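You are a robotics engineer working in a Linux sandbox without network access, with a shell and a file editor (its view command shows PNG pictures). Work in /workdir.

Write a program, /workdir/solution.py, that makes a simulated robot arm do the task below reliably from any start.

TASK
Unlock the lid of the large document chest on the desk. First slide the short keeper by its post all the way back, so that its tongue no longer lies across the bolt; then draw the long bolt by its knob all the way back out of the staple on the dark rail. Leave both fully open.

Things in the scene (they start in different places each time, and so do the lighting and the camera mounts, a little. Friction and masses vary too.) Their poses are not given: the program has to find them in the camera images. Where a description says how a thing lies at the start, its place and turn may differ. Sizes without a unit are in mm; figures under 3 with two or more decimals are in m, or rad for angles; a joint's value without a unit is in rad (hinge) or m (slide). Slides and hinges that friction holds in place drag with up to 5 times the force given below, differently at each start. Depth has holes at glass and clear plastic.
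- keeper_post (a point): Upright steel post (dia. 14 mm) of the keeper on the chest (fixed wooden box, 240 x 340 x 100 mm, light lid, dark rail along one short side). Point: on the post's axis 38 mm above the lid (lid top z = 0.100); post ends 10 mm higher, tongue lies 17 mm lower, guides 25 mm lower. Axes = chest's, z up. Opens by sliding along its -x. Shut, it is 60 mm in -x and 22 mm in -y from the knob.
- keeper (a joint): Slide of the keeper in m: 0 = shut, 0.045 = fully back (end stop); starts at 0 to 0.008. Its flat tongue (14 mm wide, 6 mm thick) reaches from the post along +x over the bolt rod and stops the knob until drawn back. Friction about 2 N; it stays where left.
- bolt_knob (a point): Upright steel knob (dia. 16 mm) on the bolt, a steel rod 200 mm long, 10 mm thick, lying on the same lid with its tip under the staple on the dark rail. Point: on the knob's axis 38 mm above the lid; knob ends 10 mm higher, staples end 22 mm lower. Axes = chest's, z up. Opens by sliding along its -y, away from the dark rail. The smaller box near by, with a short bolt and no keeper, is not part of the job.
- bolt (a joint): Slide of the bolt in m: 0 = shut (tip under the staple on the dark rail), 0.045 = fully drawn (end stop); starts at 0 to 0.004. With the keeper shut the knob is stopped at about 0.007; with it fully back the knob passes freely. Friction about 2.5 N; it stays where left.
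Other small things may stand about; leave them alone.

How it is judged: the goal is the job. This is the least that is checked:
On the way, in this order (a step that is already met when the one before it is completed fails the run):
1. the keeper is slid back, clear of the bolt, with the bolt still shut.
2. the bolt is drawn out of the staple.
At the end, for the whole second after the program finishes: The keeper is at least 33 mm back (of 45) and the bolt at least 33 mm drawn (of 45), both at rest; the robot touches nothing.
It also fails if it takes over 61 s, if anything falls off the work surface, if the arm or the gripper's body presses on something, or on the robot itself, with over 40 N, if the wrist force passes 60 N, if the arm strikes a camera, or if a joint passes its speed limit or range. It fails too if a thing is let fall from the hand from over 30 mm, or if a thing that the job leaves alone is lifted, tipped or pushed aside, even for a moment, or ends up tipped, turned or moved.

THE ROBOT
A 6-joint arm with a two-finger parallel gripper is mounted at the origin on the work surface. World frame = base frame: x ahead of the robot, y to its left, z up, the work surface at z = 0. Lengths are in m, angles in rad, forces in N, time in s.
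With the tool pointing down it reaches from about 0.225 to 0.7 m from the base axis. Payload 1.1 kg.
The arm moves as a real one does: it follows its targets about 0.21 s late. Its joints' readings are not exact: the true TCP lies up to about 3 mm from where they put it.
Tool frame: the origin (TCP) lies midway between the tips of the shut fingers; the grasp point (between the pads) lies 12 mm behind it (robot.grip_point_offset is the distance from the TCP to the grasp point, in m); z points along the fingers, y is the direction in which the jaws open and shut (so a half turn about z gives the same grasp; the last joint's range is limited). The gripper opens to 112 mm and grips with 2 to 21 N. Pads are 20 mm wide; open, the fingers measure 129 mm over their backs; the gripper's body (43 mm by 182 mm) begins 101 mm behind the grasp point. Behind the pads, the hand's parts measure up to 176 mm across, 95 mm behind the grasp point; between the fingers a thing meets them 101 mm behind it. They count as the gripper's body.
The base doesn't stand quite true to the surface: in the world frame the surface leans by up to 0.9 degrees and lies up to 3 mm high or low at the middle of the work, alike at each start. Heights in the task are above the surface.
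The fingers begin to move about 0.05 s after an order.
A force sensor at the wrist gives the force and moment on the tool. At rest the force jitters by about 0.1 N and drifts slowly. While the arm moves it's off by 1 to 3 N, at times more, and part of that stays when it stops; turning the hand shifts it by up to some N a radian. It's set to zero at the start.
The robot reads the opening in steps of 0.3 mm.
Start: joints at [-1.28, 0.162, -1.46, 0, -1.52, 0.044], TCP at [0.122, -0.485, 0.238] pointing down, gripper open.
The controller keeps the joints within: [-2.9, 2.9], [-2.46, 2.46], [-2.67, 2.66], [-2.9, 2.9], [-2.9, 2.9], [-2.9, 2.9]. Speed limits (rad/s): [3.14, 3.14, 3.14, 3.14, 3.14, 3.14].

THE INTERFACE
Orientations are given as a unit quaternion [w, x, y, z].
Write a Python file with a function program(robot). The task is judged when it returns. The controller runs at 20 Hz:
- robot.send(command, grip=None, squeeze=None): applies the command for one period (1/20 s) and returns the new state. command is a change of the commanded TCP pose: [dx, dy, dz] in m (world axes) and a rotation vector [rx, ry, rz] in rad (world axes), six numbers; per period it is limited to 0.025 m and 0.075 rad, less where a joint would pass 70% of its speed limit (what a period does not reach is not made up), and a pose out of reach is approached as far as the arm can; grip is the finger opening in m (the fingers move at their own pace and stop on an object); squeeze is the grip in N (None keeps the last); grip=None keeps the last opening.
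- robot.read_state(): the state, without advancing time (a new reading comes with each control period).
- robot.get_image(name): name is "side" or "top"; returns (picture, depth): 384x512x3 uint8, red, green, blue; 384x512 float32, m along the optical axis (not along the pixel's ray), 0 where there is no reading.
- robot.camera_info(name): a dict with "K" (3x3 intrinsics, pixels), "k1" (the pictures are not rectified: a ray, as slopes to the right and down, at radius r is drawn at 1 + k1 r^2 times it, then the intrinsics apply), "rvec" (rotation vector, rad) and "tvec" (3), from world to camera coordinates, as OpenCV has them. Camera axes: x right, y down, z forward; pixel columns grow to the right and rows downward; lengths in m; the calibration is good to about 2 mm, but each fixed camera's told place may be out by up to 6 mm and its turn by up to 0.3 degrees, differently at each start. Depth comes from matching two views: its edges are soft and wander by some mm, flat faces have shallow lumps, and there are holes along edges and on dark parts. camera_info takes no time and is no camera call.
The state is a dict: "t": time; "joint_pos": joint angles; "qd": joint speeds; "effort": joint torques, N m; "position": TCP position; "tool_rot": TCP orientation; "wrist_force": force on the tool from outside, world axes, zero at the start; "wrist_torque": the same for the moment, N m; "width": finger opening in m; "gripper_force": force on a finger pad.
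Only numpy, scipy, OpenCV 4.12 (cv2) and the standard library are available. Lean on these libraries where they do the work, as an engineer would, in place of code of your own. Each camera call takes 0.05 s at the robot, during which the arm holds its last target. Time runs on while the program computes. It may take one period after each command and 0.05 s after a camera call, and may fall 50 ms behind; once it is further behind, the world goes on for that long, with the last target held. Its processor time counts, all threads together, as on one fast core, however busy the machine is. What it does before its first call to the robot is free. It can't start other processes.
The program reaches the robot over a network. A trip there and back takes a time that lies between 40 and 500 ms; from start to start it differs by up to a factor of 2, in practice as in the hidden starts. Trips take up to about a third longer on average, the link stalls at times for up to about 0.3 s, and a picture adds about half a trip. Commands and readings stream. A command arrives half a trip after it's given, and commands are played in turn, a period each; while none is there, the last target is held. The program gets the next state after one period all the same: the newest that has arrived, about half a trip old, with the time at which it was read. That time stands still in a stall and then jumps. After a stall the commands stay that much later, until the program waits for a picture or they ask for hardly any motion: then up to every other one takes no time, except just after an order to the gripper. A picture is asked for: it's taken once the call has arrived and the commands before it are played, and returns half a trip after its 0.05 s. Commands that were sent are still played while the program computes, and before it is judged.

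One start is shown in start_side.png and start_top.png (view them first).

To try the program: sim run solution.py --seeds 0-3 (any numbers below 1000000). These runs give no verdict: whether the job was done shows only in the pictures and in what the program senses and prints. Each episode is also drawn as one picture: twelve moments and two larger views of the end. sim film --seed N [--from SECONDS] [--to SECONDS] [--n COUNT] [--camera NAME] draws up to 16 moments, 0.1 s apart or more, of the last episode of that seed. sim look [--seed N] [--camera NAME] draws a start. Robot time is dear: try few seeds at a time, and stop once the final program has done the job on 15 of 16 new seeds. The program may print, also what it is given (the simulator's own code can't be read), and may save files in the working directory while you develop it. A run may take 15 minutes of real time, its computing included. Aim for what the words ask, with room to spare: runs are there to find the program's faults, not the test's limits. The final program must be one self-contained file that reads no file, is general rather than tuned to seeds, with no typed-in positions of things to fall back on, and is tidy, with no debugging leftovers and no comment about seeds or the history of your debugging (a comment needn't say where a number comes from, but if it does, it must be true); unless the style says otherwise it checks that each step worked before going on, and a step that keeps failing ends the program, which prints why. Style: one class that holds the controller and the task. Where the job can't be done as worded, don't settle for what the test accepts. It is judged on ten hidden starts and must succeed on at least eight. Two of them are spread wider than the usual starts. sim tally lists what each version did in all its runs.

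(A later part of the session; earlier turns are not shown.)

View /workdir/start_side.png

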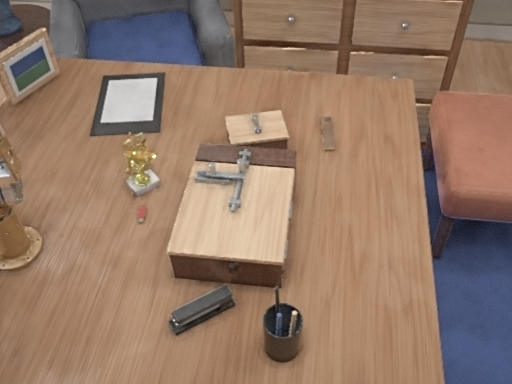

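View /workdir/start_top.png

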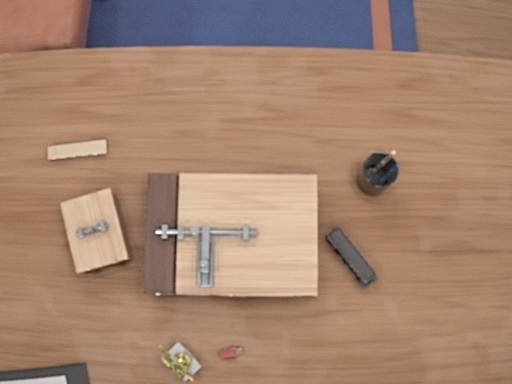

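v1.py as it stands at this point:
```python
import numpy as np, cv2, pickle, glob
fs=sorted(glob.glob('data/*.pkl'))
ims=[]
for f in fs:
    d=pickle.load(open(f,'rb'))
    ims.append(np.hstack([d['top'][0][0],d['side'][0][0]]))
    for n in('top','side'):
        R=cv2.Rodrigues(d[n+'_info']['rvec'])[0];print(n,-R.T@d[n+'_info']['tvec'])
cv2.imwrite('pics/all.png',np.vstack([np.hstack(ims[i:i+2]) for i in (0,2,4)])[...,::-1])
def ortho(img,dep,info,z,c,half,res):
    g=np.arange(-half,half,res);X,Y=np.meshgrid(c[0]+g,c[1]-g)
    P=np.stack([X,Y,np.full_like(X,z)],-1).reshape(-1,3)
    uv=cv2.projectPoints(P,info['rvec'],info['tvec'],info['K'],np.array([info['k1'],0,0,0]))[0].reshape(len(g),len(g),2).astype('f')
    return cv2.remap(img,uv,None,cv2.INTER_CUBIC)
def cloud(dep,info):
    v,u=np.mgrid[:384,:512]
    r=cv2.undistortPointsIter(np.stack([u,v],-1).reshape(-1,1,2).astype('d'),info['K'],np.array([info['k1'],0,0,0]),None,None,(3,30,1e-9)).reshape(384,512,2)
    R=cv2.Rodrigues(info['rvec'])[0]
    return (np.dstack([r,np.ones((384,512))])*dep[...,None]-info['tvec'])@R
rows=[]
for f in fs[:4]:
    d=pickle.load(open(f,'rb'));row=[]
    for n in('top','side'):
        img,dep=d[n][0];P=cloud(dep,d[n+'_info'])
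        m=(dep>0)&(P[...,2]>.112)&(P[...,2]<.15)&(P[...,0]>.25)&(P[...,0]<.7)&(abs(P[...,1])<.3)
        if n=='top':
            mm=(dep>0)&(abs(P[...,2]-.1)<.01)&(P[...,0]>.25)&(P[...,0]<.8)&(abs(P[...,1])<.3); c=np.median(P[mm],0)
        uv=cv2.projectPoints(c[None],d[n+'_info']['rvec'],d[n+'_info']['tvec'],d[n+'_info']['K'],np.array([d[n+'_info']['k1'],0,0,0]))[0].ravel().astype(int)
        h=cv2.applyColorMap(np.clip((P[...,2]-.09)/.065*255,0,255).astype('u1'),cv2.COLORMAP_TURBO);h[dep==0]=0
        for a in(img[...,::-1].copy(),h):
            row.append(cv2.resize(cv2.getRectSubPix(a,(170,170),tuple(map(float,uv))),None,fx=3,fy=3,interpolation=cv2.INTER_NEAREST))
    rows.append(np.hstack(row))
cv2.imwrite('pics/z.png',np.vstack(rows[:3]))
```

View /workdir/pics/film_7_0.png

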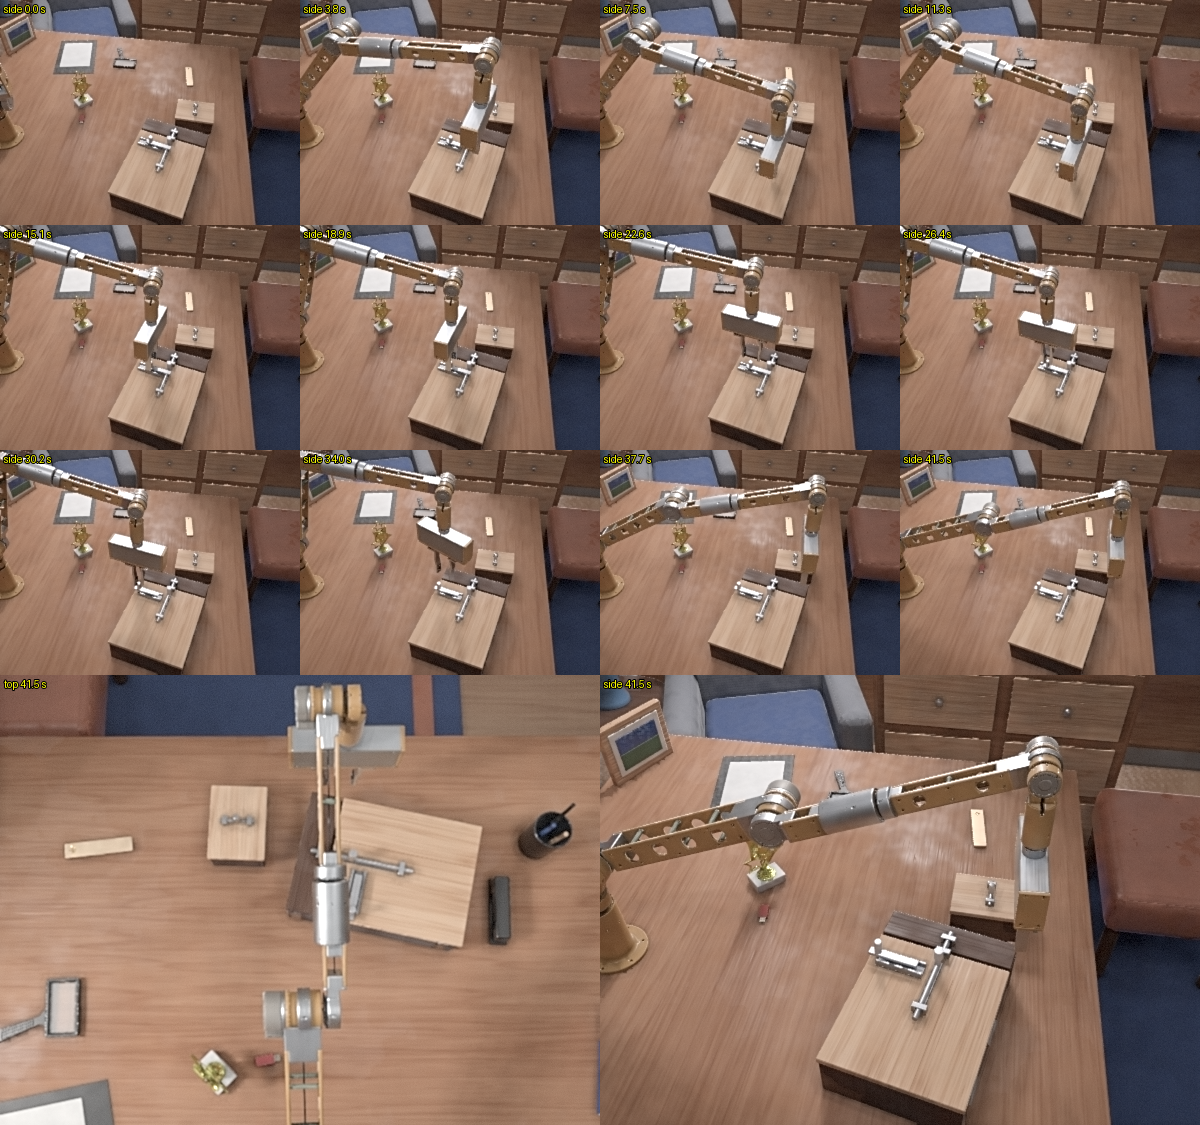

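```bash
cd /workdir; cat > solution.py <<'E'
"""Unlock the document chest: slide the keeper back, then draw the bolt.

Both depth cameras give the chest's axes and the places of post and knob. A pinch
across the post takes out the cameras' sideways error. Each handle is then gripped
with the jaws along its slide and pulled until the end stop is felt. A last look
confirms that both are open.
"""
from collections import namedtuple

import cv2
import numpy as np
from scipy import ndimage
from scipy.spatial.transform import Rotation

# The chest (m). Heights are above the lid, except the lid's own.
CHEST_SIZE = np.array([0.240, 0.340])
LID_HEIGHT = 0.100
POST_DIAMETER = 0.014
KNOB_DIAMETER = 0.016
SHUT_OFFSET = np.array([0.060, 0.022])  # post to knob in chest axes, both shut
STROKE = 0.045
SEEN_OPEN = 0.038       # least opening, as the cameras see it, that counts as open
HANDLE_FLOOR = 0.029    # only post and knob stand higher than this

# The hand (m, N).
GRIP_HEIGHT = 0.033     # fingertips between the tongue (0.024) and the handle tops (0.048)
HOVER_HEIGHT = 0.070
TRAVEL_HEIGHT = 0.135
JAWS_OPEN = 0.050
PINCH_FORCE = 12.0
GRIP_FORCE = 21.0
FORCE_LIMIT = 35.0

# Motion (s, m/s, rad/s).
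PERIOD = 0.05
RESPONSE_TIME = 1.0     # an order shows in the readings by then, on the slowest link
TRAVEL_SPEED = 0.24
NEAR_SPEED = 0.06
TURN_SPEED = 0.85
PULL_SPEED = 0.020
CREEP_SPEED = 0.006
DEADLINE = 55.0         # leaves time to let go and lift the hand

CAMERAS = ("top", "side")
UP = np.array([0.0, 0.0, 1.0])

Cloud = namedtuple("Cloud", "points brightness")
# ex, ey: the chest's axes; post, knob: at lid level; keeper, bolt: how far open.
Latch = namedtuple("Latch", "ex ey post knob keeper bolt")


class StepFailed(Exception):
    """A step of the job could not be done."""


class ChestUnlocker:
    """Finds the latch, drives the arm and does the job."""

    def __init__(self, robot):
        self.robot = robot
        self.state = robot.read_state()
        self.history = [self.state]
        self.deadline = DEADLINE
        self.force_limit = FORCE_LIMIT
        # The commanded pose, in the frame of the readings.
        self.target = self.position.copy()
        self.yaw = self.tool_yaw()
        self.home = (self.target.copy(), self.yaw)

    # ------------------------------------------------------------------ the job

    def run(self):
        try:
            latch = self.look()
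            for _ in range(2):
                self.unlock(latch)
                latch = self.look()
                if min(latch.keeper, latch.bolt) >= SEEN_OPEN:
                    self.report("done: keeper and bolt are open")
                    return
            raise StepFailed("the latch is still not open after two passes")
        except StepFailed as error:
            self.report(f"giving up: {error}")
            self.back_off()

    def unlock(self, latch):
        """Open whichever slides are shut, keeper first, and leave the cameras' view."""
        ex, ey, post, knob = latch.ex, latch.ey, latch.post, latch.knob
        if latch.keeper < SEEN_OPEN:
            self.travel_to(post, ey)
            felt = self.pinch(post, ey, POST_DIAMETER)
            knob = knob + ((felt - post) @ ey) * ey
            post = self.open_slide("keeper", felt, -ex, POST_DIAMETER, latch.keeper)
            # The keeper's end stop fixes the line of the bolt better than the cameras do.
            knob = knob + ((post - knob) @ ex + SHUT_OFFSET[0] + STROKE) * ex
            knob[2] = post[2]
        else:
            self.travel_to(knob, ey)
        if latch.bolt < SEEN_OPEN:
            self.open_slide("bolt", knob, -ey, KNOB_DIAMETER, latch.bolt)
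        self.move(self.target + (TRAVEL_HEIGHT - HOVER_HEIGHT) * UP, speed=2 * NEAR_SPEED)
        self.move(*self.home, speed=TRAVEL_SPEED)

    def pinch(self, handle, axis, diameter):
        """Feel where a handle stands along an axis on which it cannot move."""
        handle, _ = self.grasp(handle, axis, diameter, PINCH_FORCE)
        # The jaws draw the compliant arm towards the handle; a gap left open is the rest.
        shift = (self.position - handle) @ axis
        shift += np.sign(shift) * max(self.state["width"] - diameter, 0.0) / 2
        self.report(f"pinch: the handle is {shift * 1e3:+.1f} mm from where it was seen")
        self.release()
        return handle + shift * axis

    def open_slide(self, name, handle, direction, diameter, opening):
        """Pull a slide to its end stop; returns where its handle then stands."""
        remaining = STROKE - max(opening, 0.0)
        for _ in range(2):
            handle, free_force = self.grasp(handle, direction, diameter, GRIP_FORCE)
            stopped = self.pull(direction, remaining, free_force)
            moved = (self.position - handle) @ direction
            held = self.state["width"] > 0.7 * diameter
            self.report(f"{name}: moved {moved * 1e3:.1f} mm, "
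                        f"end stop {'felt' if stopped else 'not felt'}")
            # Take most of the strain off the arm, so that it doesn't spring on release.
            strain = (self.target - self.position) @ direction
            self.move(self.target - max(strain - 0.003, 0.0) * direction)
            self.release()
            if held:
                handle = handle + moved * direction
                remaining -= moved
                if stopped and remaining < 0.012:
                    return handle
        raise StepFailed(f"the {name} does not reach its end stop")

    def grasp(self, handle, axis, diameter, squeeze):
        """Close the jaws along an axis on a handle, searching sideways after a miss.

        Returns the handle's place as gripped and the wrist force of the free hand.
        """
        yaw = self.yaw_for(handle, axis)
        across = np.cross(UP, axis)
        for aside, lower in ((0.0, 0.0), (0.011, 0.004), (-0.011, 0.004)):
            place = handle + aside * across - lower * UP
            self.move(place + HOVER_HEIGHT * UP, yaw, speed=2 * NEAR_SPEED)
            self.settle()
            self.target = self.position.copy()
            place = self.descend(place)
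            free_force = self.mean_force()
            self.close_jaws(squeeze)
            if 0.8 * diameter < self.state["width"] < JAWS_OPEN - 0.010:
                return place, free_force
            self.report(f"missed: the jaws closed to {self.state['width'] * 1e3:.1f} mm")
            self.release()
        raise StepFailed("the handle is not where the cameras see it")

    def descend(self, place):
        """Lower the open jaws round a handle; if the tips land on something, raise them."""
        free_force = self.mean_force()
        self.move(place + GRIP_HEIGHT * UP)
        self.settle()
        if (self.mean_force() - free_force)[2] > 4.0:
            lift = self.position[2] + 0.006 - self.target[2]
            self.report(f"the fingertips touched down; raising them {lift * 1e3:.1f} mm")
            place = place + lift * UP
            self.move(place + GRIP_HEIGHT * UP)
            self.settle()
        return place

    def pull(self, direction, distance, free_force):
        """Pull until the hand stalls and the load rises well over the slide's drag."""
        start = self.position.copy()
        drag = []
        sent = 0.0
        while sent < distance + 0.030:
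            speed = PULL_SPEED if sent < distance - 0.010 else CREEP_SPEED
            if self.link_stalled():
                speed = 0.0
            sent += speed * PERIOD
            self.step(speed * PERIOD * direction)
            load = (free_force - self.mean_force()) @ direction
            if (self.position - self.earlier(0.25)["position"]) @ direction > 0.0005:
                if (self.position - start) @ direction > 0.003:
                    drag.append(load)
            elif load > (np.median(drag) if drag else 13.0) + 5.0:
                return True
        return False

    def release(self):
        """Open the jaws and lift them clear of the handles."""
        self.step(grip=JAWS_OPEN)
        if not self.wait_for(lambda: self.state["width"] > JAWS_OPEN - 0.010):
            raise StepFailed("the jaws do not open")
        self.move(self.target + (HOVER_HEIGHT - GRIP_HEIGHT) * UP)

    def back_off(self):
        """Leave the robot touching nothing after a failure."""
        self.deadline = self.force_limit = np.inf
        self.step(self.position - self.target, grip=JAWS_OPEN)
        self.wait_for(lambda: self.state["width"] > JAWS_OPEN - 0.010)
        self.move(self.target + max(self.home[0][2] - 0.04 - self.target[2], 0.0) * UP)
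        self.settle()

    def report(self, text):
        print(f"[{self.state['t']:4.1f} s] {text}")

    # --------------------------------------------------------------- controller

    @property
    def position(self):
        return self.state["position"]

    def tool_yaw(self):
        x_axis = Rotation.from_quat(np.roll(self.state["tool_rot"], -1)).apply([1.0, 0.0, 0.0])
        return np.arctan2(x_axis[1], x_axis[0])

    @staticmethod
    def yaw_for(place, axis):
        """The tool yaw that sets the jaws along an axis with the least turn of the wrist."""
        bearing = np.arctan2(place[1], place[0])
        return bearing + (np.arctan2(axis[1], axis[0]) - bearing) % np.pi - np.pi / 2

    def earlier(self, age):
        """The newest reading that is at least this much older than the present one."""
        time = self.state["t"] - age
        return next((s for s in reversed(self.history) if s["t"] <= time), self.history[0])

    def mean_force(self):
        return np.mean([s["wrist_force"] for s in self.history[-3:]], axis=0)

    def link_stalled(self):
        return self.history[-3:][0]["t"] == self.state["t"]

    def step(self, shift=(0.0, 0.0, 0.0), turn=0.0, grip=None, squeeze=None):
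        """One control period, watching the force and the clock."""
        self.state = self.robot.send([*shift, 0.0, 0.0, turn], grip=grip, squeeze=squeeze)
        self.history.append(self.state)
        self.target = self.target + shift
        self.yaw += turn
        if np.linalg.norm(self.mean_force()) > self.force_limit:
            raise StepFailed("too much force on the hand")
        if self.state["t"] > self.deadline:
            raise StepFailed("out of time")

    def move(self, goal, yaw=None, speed=NEAR_SPEED):
        """Command a smooth move, along an arc about the base so as to keep within reach."""
        def polar(p):
            return np.array([np.hypot(p[0], p[1]), np.arctan2(p[1], p[0]), p[2]])

        start, end = polar(self.target), polar(goal)
        turn = 0.0 if yaw is None else yaw - self.yaw
        duration = max(np.linalg.norm(goal - self.target) / speed, abs(turn) / TURN_SPEED, 0.2)
        blend = (1 - np.cos(np.linspace(0, np.pi, int(duration / PERIOD) + 2))) / 2
        for done, share in zip(blend[1:], np.diff(blend)):
            radius, bearing, z = start + done * (end - start)
            point = np.array([radius * np.cos(bearing), radius * np.sin(bearing), z])
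            self.step(point - self.target, share * turn)

    def travel_to(self, handle, axis):
        """Cross the desk, high over everything on it, to above a handle."""
        self.step(grip=JAWS_OPEN)
        self.move(handle + TRAVEL_HEIGHT * UP, self.yaw_for(handle, axis), TRAVEL_SPEED)

    def wait_for(self, condition, timeout=3.0):
        for _ in range(int(timeout / PERIOD)):
            if condition():
                return True
            self.step()
        return False

    def at_rest(self):
        before = self.earlier(0.2)
        return (np.linalg.norm(self.position - before["position"]) < 0.0006
                and np.abs(self.state["joint_pos"] - before["joint_pos"]).max() < 0.01
                and abs(self.state["width"] - before["width"]) < 0.0005)

    def settle(self):
        """Wait until the last move has been played and the arm has come to rest."""
        played = self.state["t"] + RESPONSE_TIME
        self.wait_for(lambda: self.at_rest() and (
            self.state["t"] > played or np.linalg.norm(self.position - self.target) < 0.002))

    def close_jaws(self, squeeze):
        self.step(grip=0.0, squeeze=squeeze)
        self.wait_for(lambda: self.state["width"] < JAWS_OPEN - 0.005 and self.at_rest())

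    # --------------------------------------------------------------- perception

    def look(self):
        """Measure the latch with both cameras."""
        for _ in range(3):
            self.settle()
            latch = self.find_latch([self.scan(name) for name in CAMERAS])
            self.step()
            if latch is not None:
                self.report(f"seen: keeper at {latch.keeper * 1e3:.0f} mm, "
                            f"bolt at {latch.bolt * 1e3:.0f} mm")
                return latch
        raise StepFailed("the chest and its latch are not to be found in the pictures")

    def scan(self, name):
        """World points near the lid's height, from the mean of two depth pictures."""
        pictures, depths = zip(*(self.robot.get_image(name) for _ in range(2)))
        info = self.robot.camera_info(name)
        count = np.count_nonzero(depths, axis=0)
        rows, cols = np.nonzero(count)
        depth = np.sum(depths, axis=0)[rows, cols] / count[rows, cols]
        pixels = np.column_stack([cols, rows]).astype(float)[:, None]
        rays = cv2.undistortPoints(pixels, info["K"], np.array([info["k1"], 0.0, 0.0, 0.0]))[:, 0]
        points = np.column_stack([rays * depth[:, None], depth]) - np.ravel(info["tvec"])
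        points = points @ cv2.Rodrigues(info["rvec"])[0]
        keep = ((points[:, 2] > LID_HEIGHT - 0.018) & (points[:, 2] < LID_HEIGHT + 0.065)
                & (np.abs(points[:, :2]).max(axis=1) < 1.0))
        return Cloud(points[keep], pictures[0][rows[keep], cols[keep]].mean(axis=1))

    def find_latch(self, clouds):
        """Average what the cameras make of the chest and its handles; None if not found."""
        chests = [chest for chest in map(self.find_chest, clouds) if chest is not None]
        if not chests:
            return None
        centre = np.mean([c for c, _ in chests], axis=0)
        ey = np.sum([e for _, e in chests if e @ chests[0][1] > 0.99], axis=0)
        ey /= np.linalg.norm(ey)
        axes = np.array([np.cross(ey, UP), ey, UP])
        pairs = [self.find_handles((cloud.points - centre) @ axes.T) for cloud in clouds]
        pairs = [pair for pair in pairs if pair is not None]
        if not pairs:
            return None
        post, knob = np.mean(pairs, axis=0)
        return Latch(axes[0], axes[1], centre + post @ axes, centre + knob @ axes,
                     *self.openings(post, knob))

    @staticmethod
    def find_chest(cloud):
        """The chest's centre on the desk and its y axis, towards the dark rail, or None."""
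        cell = 0.005
        xy = cloud.points[:, :2]
        cells = tuple(((xy + 1.0) / cell).astype(int).T)
        grid = np.zeros((int(2.0 / cell) + 1,) * 2, np.uint8)
        grid[cells] = 1
        grid = cv2.morphologyEx(grid, cv2.MORPH_CLOSE, np.ones((2, 2), np.uint8))
        grid = ndimage.binary_fill_holes(grid).astype(np.uint8)
        disc = cv2.getStructuringElement(cv2.MORPH_ELLIPSE, (15, 15))
        labels, count = ndimage.label(cv2.morphologyEx(grid, cv2.MORPH_OPEN, disc))
        for label in range(1, count + 1):
            inside = labels[cells] == label
            if not inside.any():
                continue
            centre, size, angle = cv2.minAreaRect(xy[inside].astype(np.float32))
            if np.abs(np.sort(size) - CHEST_SIZE).max() > 0.030:
                continue
            angle = np.radians(angle + (90.0 if size[0] < size[1] else 0.0))
            ey = np.array([np.cos(angle), np.sin(angle), 0.0])
            along = (xy[inside] - centre) @ ey[:2]
            ends = [np.median(cloud.brightness[inside][side * along > 0.125]) for side in (1, -1)]
            return np.array([*centre, 0.0]), ey if ends[0] < ends[1] else -ey
        return None

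    @classmethod
    def find_handles(cls, points):
        """Post and knob at lid level, from points in the chest's frame, or None."""
        points = points[(np.abs(points[:, :2]) < CHEST_SIZE / 2 + [0.005, -0.030]).all(axis=1)]
        if len(points) < 1000:
            return None
        lid = np.median(points[:, 2])
        points = points[points[:, 2] > lid + HANDLE_FLOOR]
        weights = np.minimum(points[:, 2] - lid - HANDLE_FLOOR, 0.012)
        gaps = np.linalg.norm(points[:, None, :2] - points[None, :, :2], axis=2)
        density = (gaps < 0.008) @ weights
        handles = []
        for _ in range(2):
            if density.max(initial=0.0) < 0.040:
                return None
            gap = gaps[density.argmax()]
            near = gap < 0.012
            handles.append([*np.average(points[near, :2], axis=0, weights=weights[near]), lid])
            density[gap < 0.030] = 0.0
        post, knob = np.array(sorted(handles))
        plausible = all(-0.010 < x < STROKE + 0.010 for x in cls.openings(post, knob))
        return (post, knob) if plausible else None

    @staticmethod
    def openings(post, knob):
        """How far keeper and bolt are open, from their handles in the chest's frame."""
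        offset = (knob - post)[:2] - SHUT_OFFSET
        return offset[0], -offset[1]


def program(robot):
    ChestUnlocker(robot).run()
E
cat > off.py <<'E'
import numpy as np,pickle,glob,time,solution as S
np.set_printoptions(precision=1,suppress=True,linewidth=160)
class R:
    def __init__(s,d):s.d=d;s.i=0
    def read_state(s):return s.d['s']
    def get_image(s,n):s.i+=1;return s.d[n][s.i%len(s.d[n])]
    def camera_info(s,n):return s.d[n+'_info']
for f in sorted(glob.glob('data/*.pkl')):
    u=S.ChestUnlocker(R(pickle.load(open(f,'rb'))));t=time.process_time()
    cl=[u.scan(n) for n in S.CAMERAS];u.find_latch(cl);print('cpu %.2f'%(time.process_time()-t))
    for c in (cl,cl[:1],cl[1:]):
        L=u.find_latch(c)
        print(None if L is None else (np.degrees(np.arctan2(L.ex[1],L.ex[0])).round(1),L.post*1e3,L.knob*1e3,np.array([L.keeper,L.bolt])*1e3))
S.LID_HEIGHT=.17
for f in sorted(glob.glob('data/*.pkl')):
    u=S.ChestUnlocker(R(pickle.load(open(f,'rb'))))
    for n in S.CAMERAS:
        p=u.scan(n).points;p=p[(p[:,0]>.2)&(abs(p[:,1])<.5)];print(n,p[p[:,2].argmax()]*1e3 if len(p) else None,end=' ')
    print()
E
python off.py
```

```text
cpu 0.94
(np.float64(45.1), array([474.5,   2.2,  96. ]), array([504.4,  60.5,  96. ]), array([2.4, 2. ]))
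(np.float64(45.2), array([472. ,   8.6,  95.9]), array([500.9,  66.6,  95.9]), array([1.6, 1.7]))
(np.float64(44.9), array([477. ,  -4.2,  96.1]), array([508. ,  54.4,  96.1]), array([3.3, 2.3]))
cpu 0.73
(np.float64(7.4), array([583.1,   1.3,  94.7]), array([646.4,  28.5,  94.7]), array([6.3, 3.2]))
(np.float64(7.5), array([585.3,  -1.1,  98. ]), array([645.4,  25.7,  98. ]), array([3.1, 3.3]))
(np.float64(7.3), array([580.8,   3.7,  91.4]), array([647.4,  31.3,  91.4]), array([9.5, 3.2]))
cpu 0.65
(np.float64(-12.0), array([584.3, -29.4,  95.7]), array([648.6, -25.1,  95.7]), array([1.9, 4.4]))
(np.float64(-12.5), array([588.6, -31.3,  98.3]), array([651.5, -28.4,  98.3]), array([0.7, 5.6]))
(np.float64(-11.4), array([580. , -27.6,  93.1]), array([645.6, -21.7,  93.1]), array([3.2, 3.2]))
cpu 0.71
(np.float64(-18.5), array([492.5, 124.6,  97.5]), array([560.3, 120.8,  97.5]), array([5.5, 4. ]))
(np.float64(-18.1), array([493.4, 121.8,  98. ]), array([563.3, 119.1,  98. ]), array([7.2, 2.8]))
(np.float64(-18.9), array([491.5, 127.4,  97. ]), array([557.2, 122.5,  97. ]), array([3.8, 5.3]))
cpu 0.71
(np.float64(-28.8), array([605.2,  77.7,  95.5]), array([675.3,  60.5,  95.5]), array([9.7, 3.4]))
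(np.float64(-28.5), array([606.1,  79.4,  93.1]), array([676.5,  61.8,  93.1]), array([10.2,  3.9]))
(np.float64(-29.1), array([604.4,  76. ,  97.8]), array([674.2,  59.1,  97.8]), array([9.2, 2.9]))
cpu 0.73
(np.float64(-25.5), array([643.6,  18.9,  95.3]), array([708.3,   6.8,  95.3]), array([3.6, 5.1]))
(np.float64(-26.0), array([644.7,  17.2,  92.7]), array([709.6,   7.2,  92.7]), array([2.7, 2.5]))
(np.float64(-24.9), array([642.6,  20.6,  97.9]), array([706.9,   6.4,  97.9]), array([4.3, 7.7]))
top None side None 
top None side None 
top None side None 
top None side None 
top None side None 
top None side None
```

```bash
cd /workdir; sed -i 's/-0.010 < x < STROKE + 0.010/-0.012 < x < STROKE + 0.014/' solution.py; sim run solution.py --seeds 1-3
```

```text
seed 1: ran (36.81 s, 0.05 s of it while the program computed)
  peaks (forces smoothed over 0.04 s; joint_speed as a share of its limit): {'wrist_N': 16.08, 'joint_speed': 0.41}
  printed:
    [ 1.0 s] seen: keeper at 2 mm, bolt at 3 mm
    [ 7.3 s] pinch: the handle is -5.6 mm from where it was seen
    [17.7 s] keeper: moved 45.0 mm, end stop felt
    [28.9 s] bolt: moved 42.4 mm, end stop felt
    [35.4 s] seen: keeper at 46 mm, bolt at 45 mm
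    [35.4 s] done: keeper and bolt are open
seed 2: ran (41.89 s, 0.06 s of it while the program computed)
  peaks (forces smoothed over 0.04 s; joint_speed as a share of its limit): {'wrist_N': 19.75, 'joint_speed': 0.42}
  printed:
    [ 1.4 s] seen: keeper at 6 mm, bolt at 2 mm
    [ 8.4 s] pinch: the handle is -3.8 mm from where it was seen
    [21.1 s] keeper: moved 44.1 mm, end stop felt
    [32.8 s] bolt: moved 43.8 mm, end stop felt
    [40.4 s] seen: keeper at 49 mm, bolt at 46 mm
    [40.4 s] done: keeper and bolt are open
seed 3: ran (39.53 s)
  peaks (forces smoothed over 0.04 s; joint_speed as a share of its limit): {'wrist_N': 15.43, 'joint_speed': 0.42}
  printed:
    [ 1.4 s] seen: keeper at 4 mm, bolt at 3 mm
    [ 8.2 s] pinch: the handle is -0.1 mm from where it was seen
    [19.0 s] keeper: moved 38.8 mm, end stop felt
    [30.7 s] bolt: moved 42.9 mm, end stop felt
    [38.0 s] seen: keeper at 47 mm, bolt at 48 mm
    [38.0 s] done: keeper and bolt are open
seed 1 drawn, picture: /workdir/pics/film_10_1.png
seed 2 drawn, picture: /workdir/pics/film_10_2.png
seed 3 drawn, picture: /workdir/pics/film_10_3.png
3 run
```

View /workdir/pics/film_10_1.png

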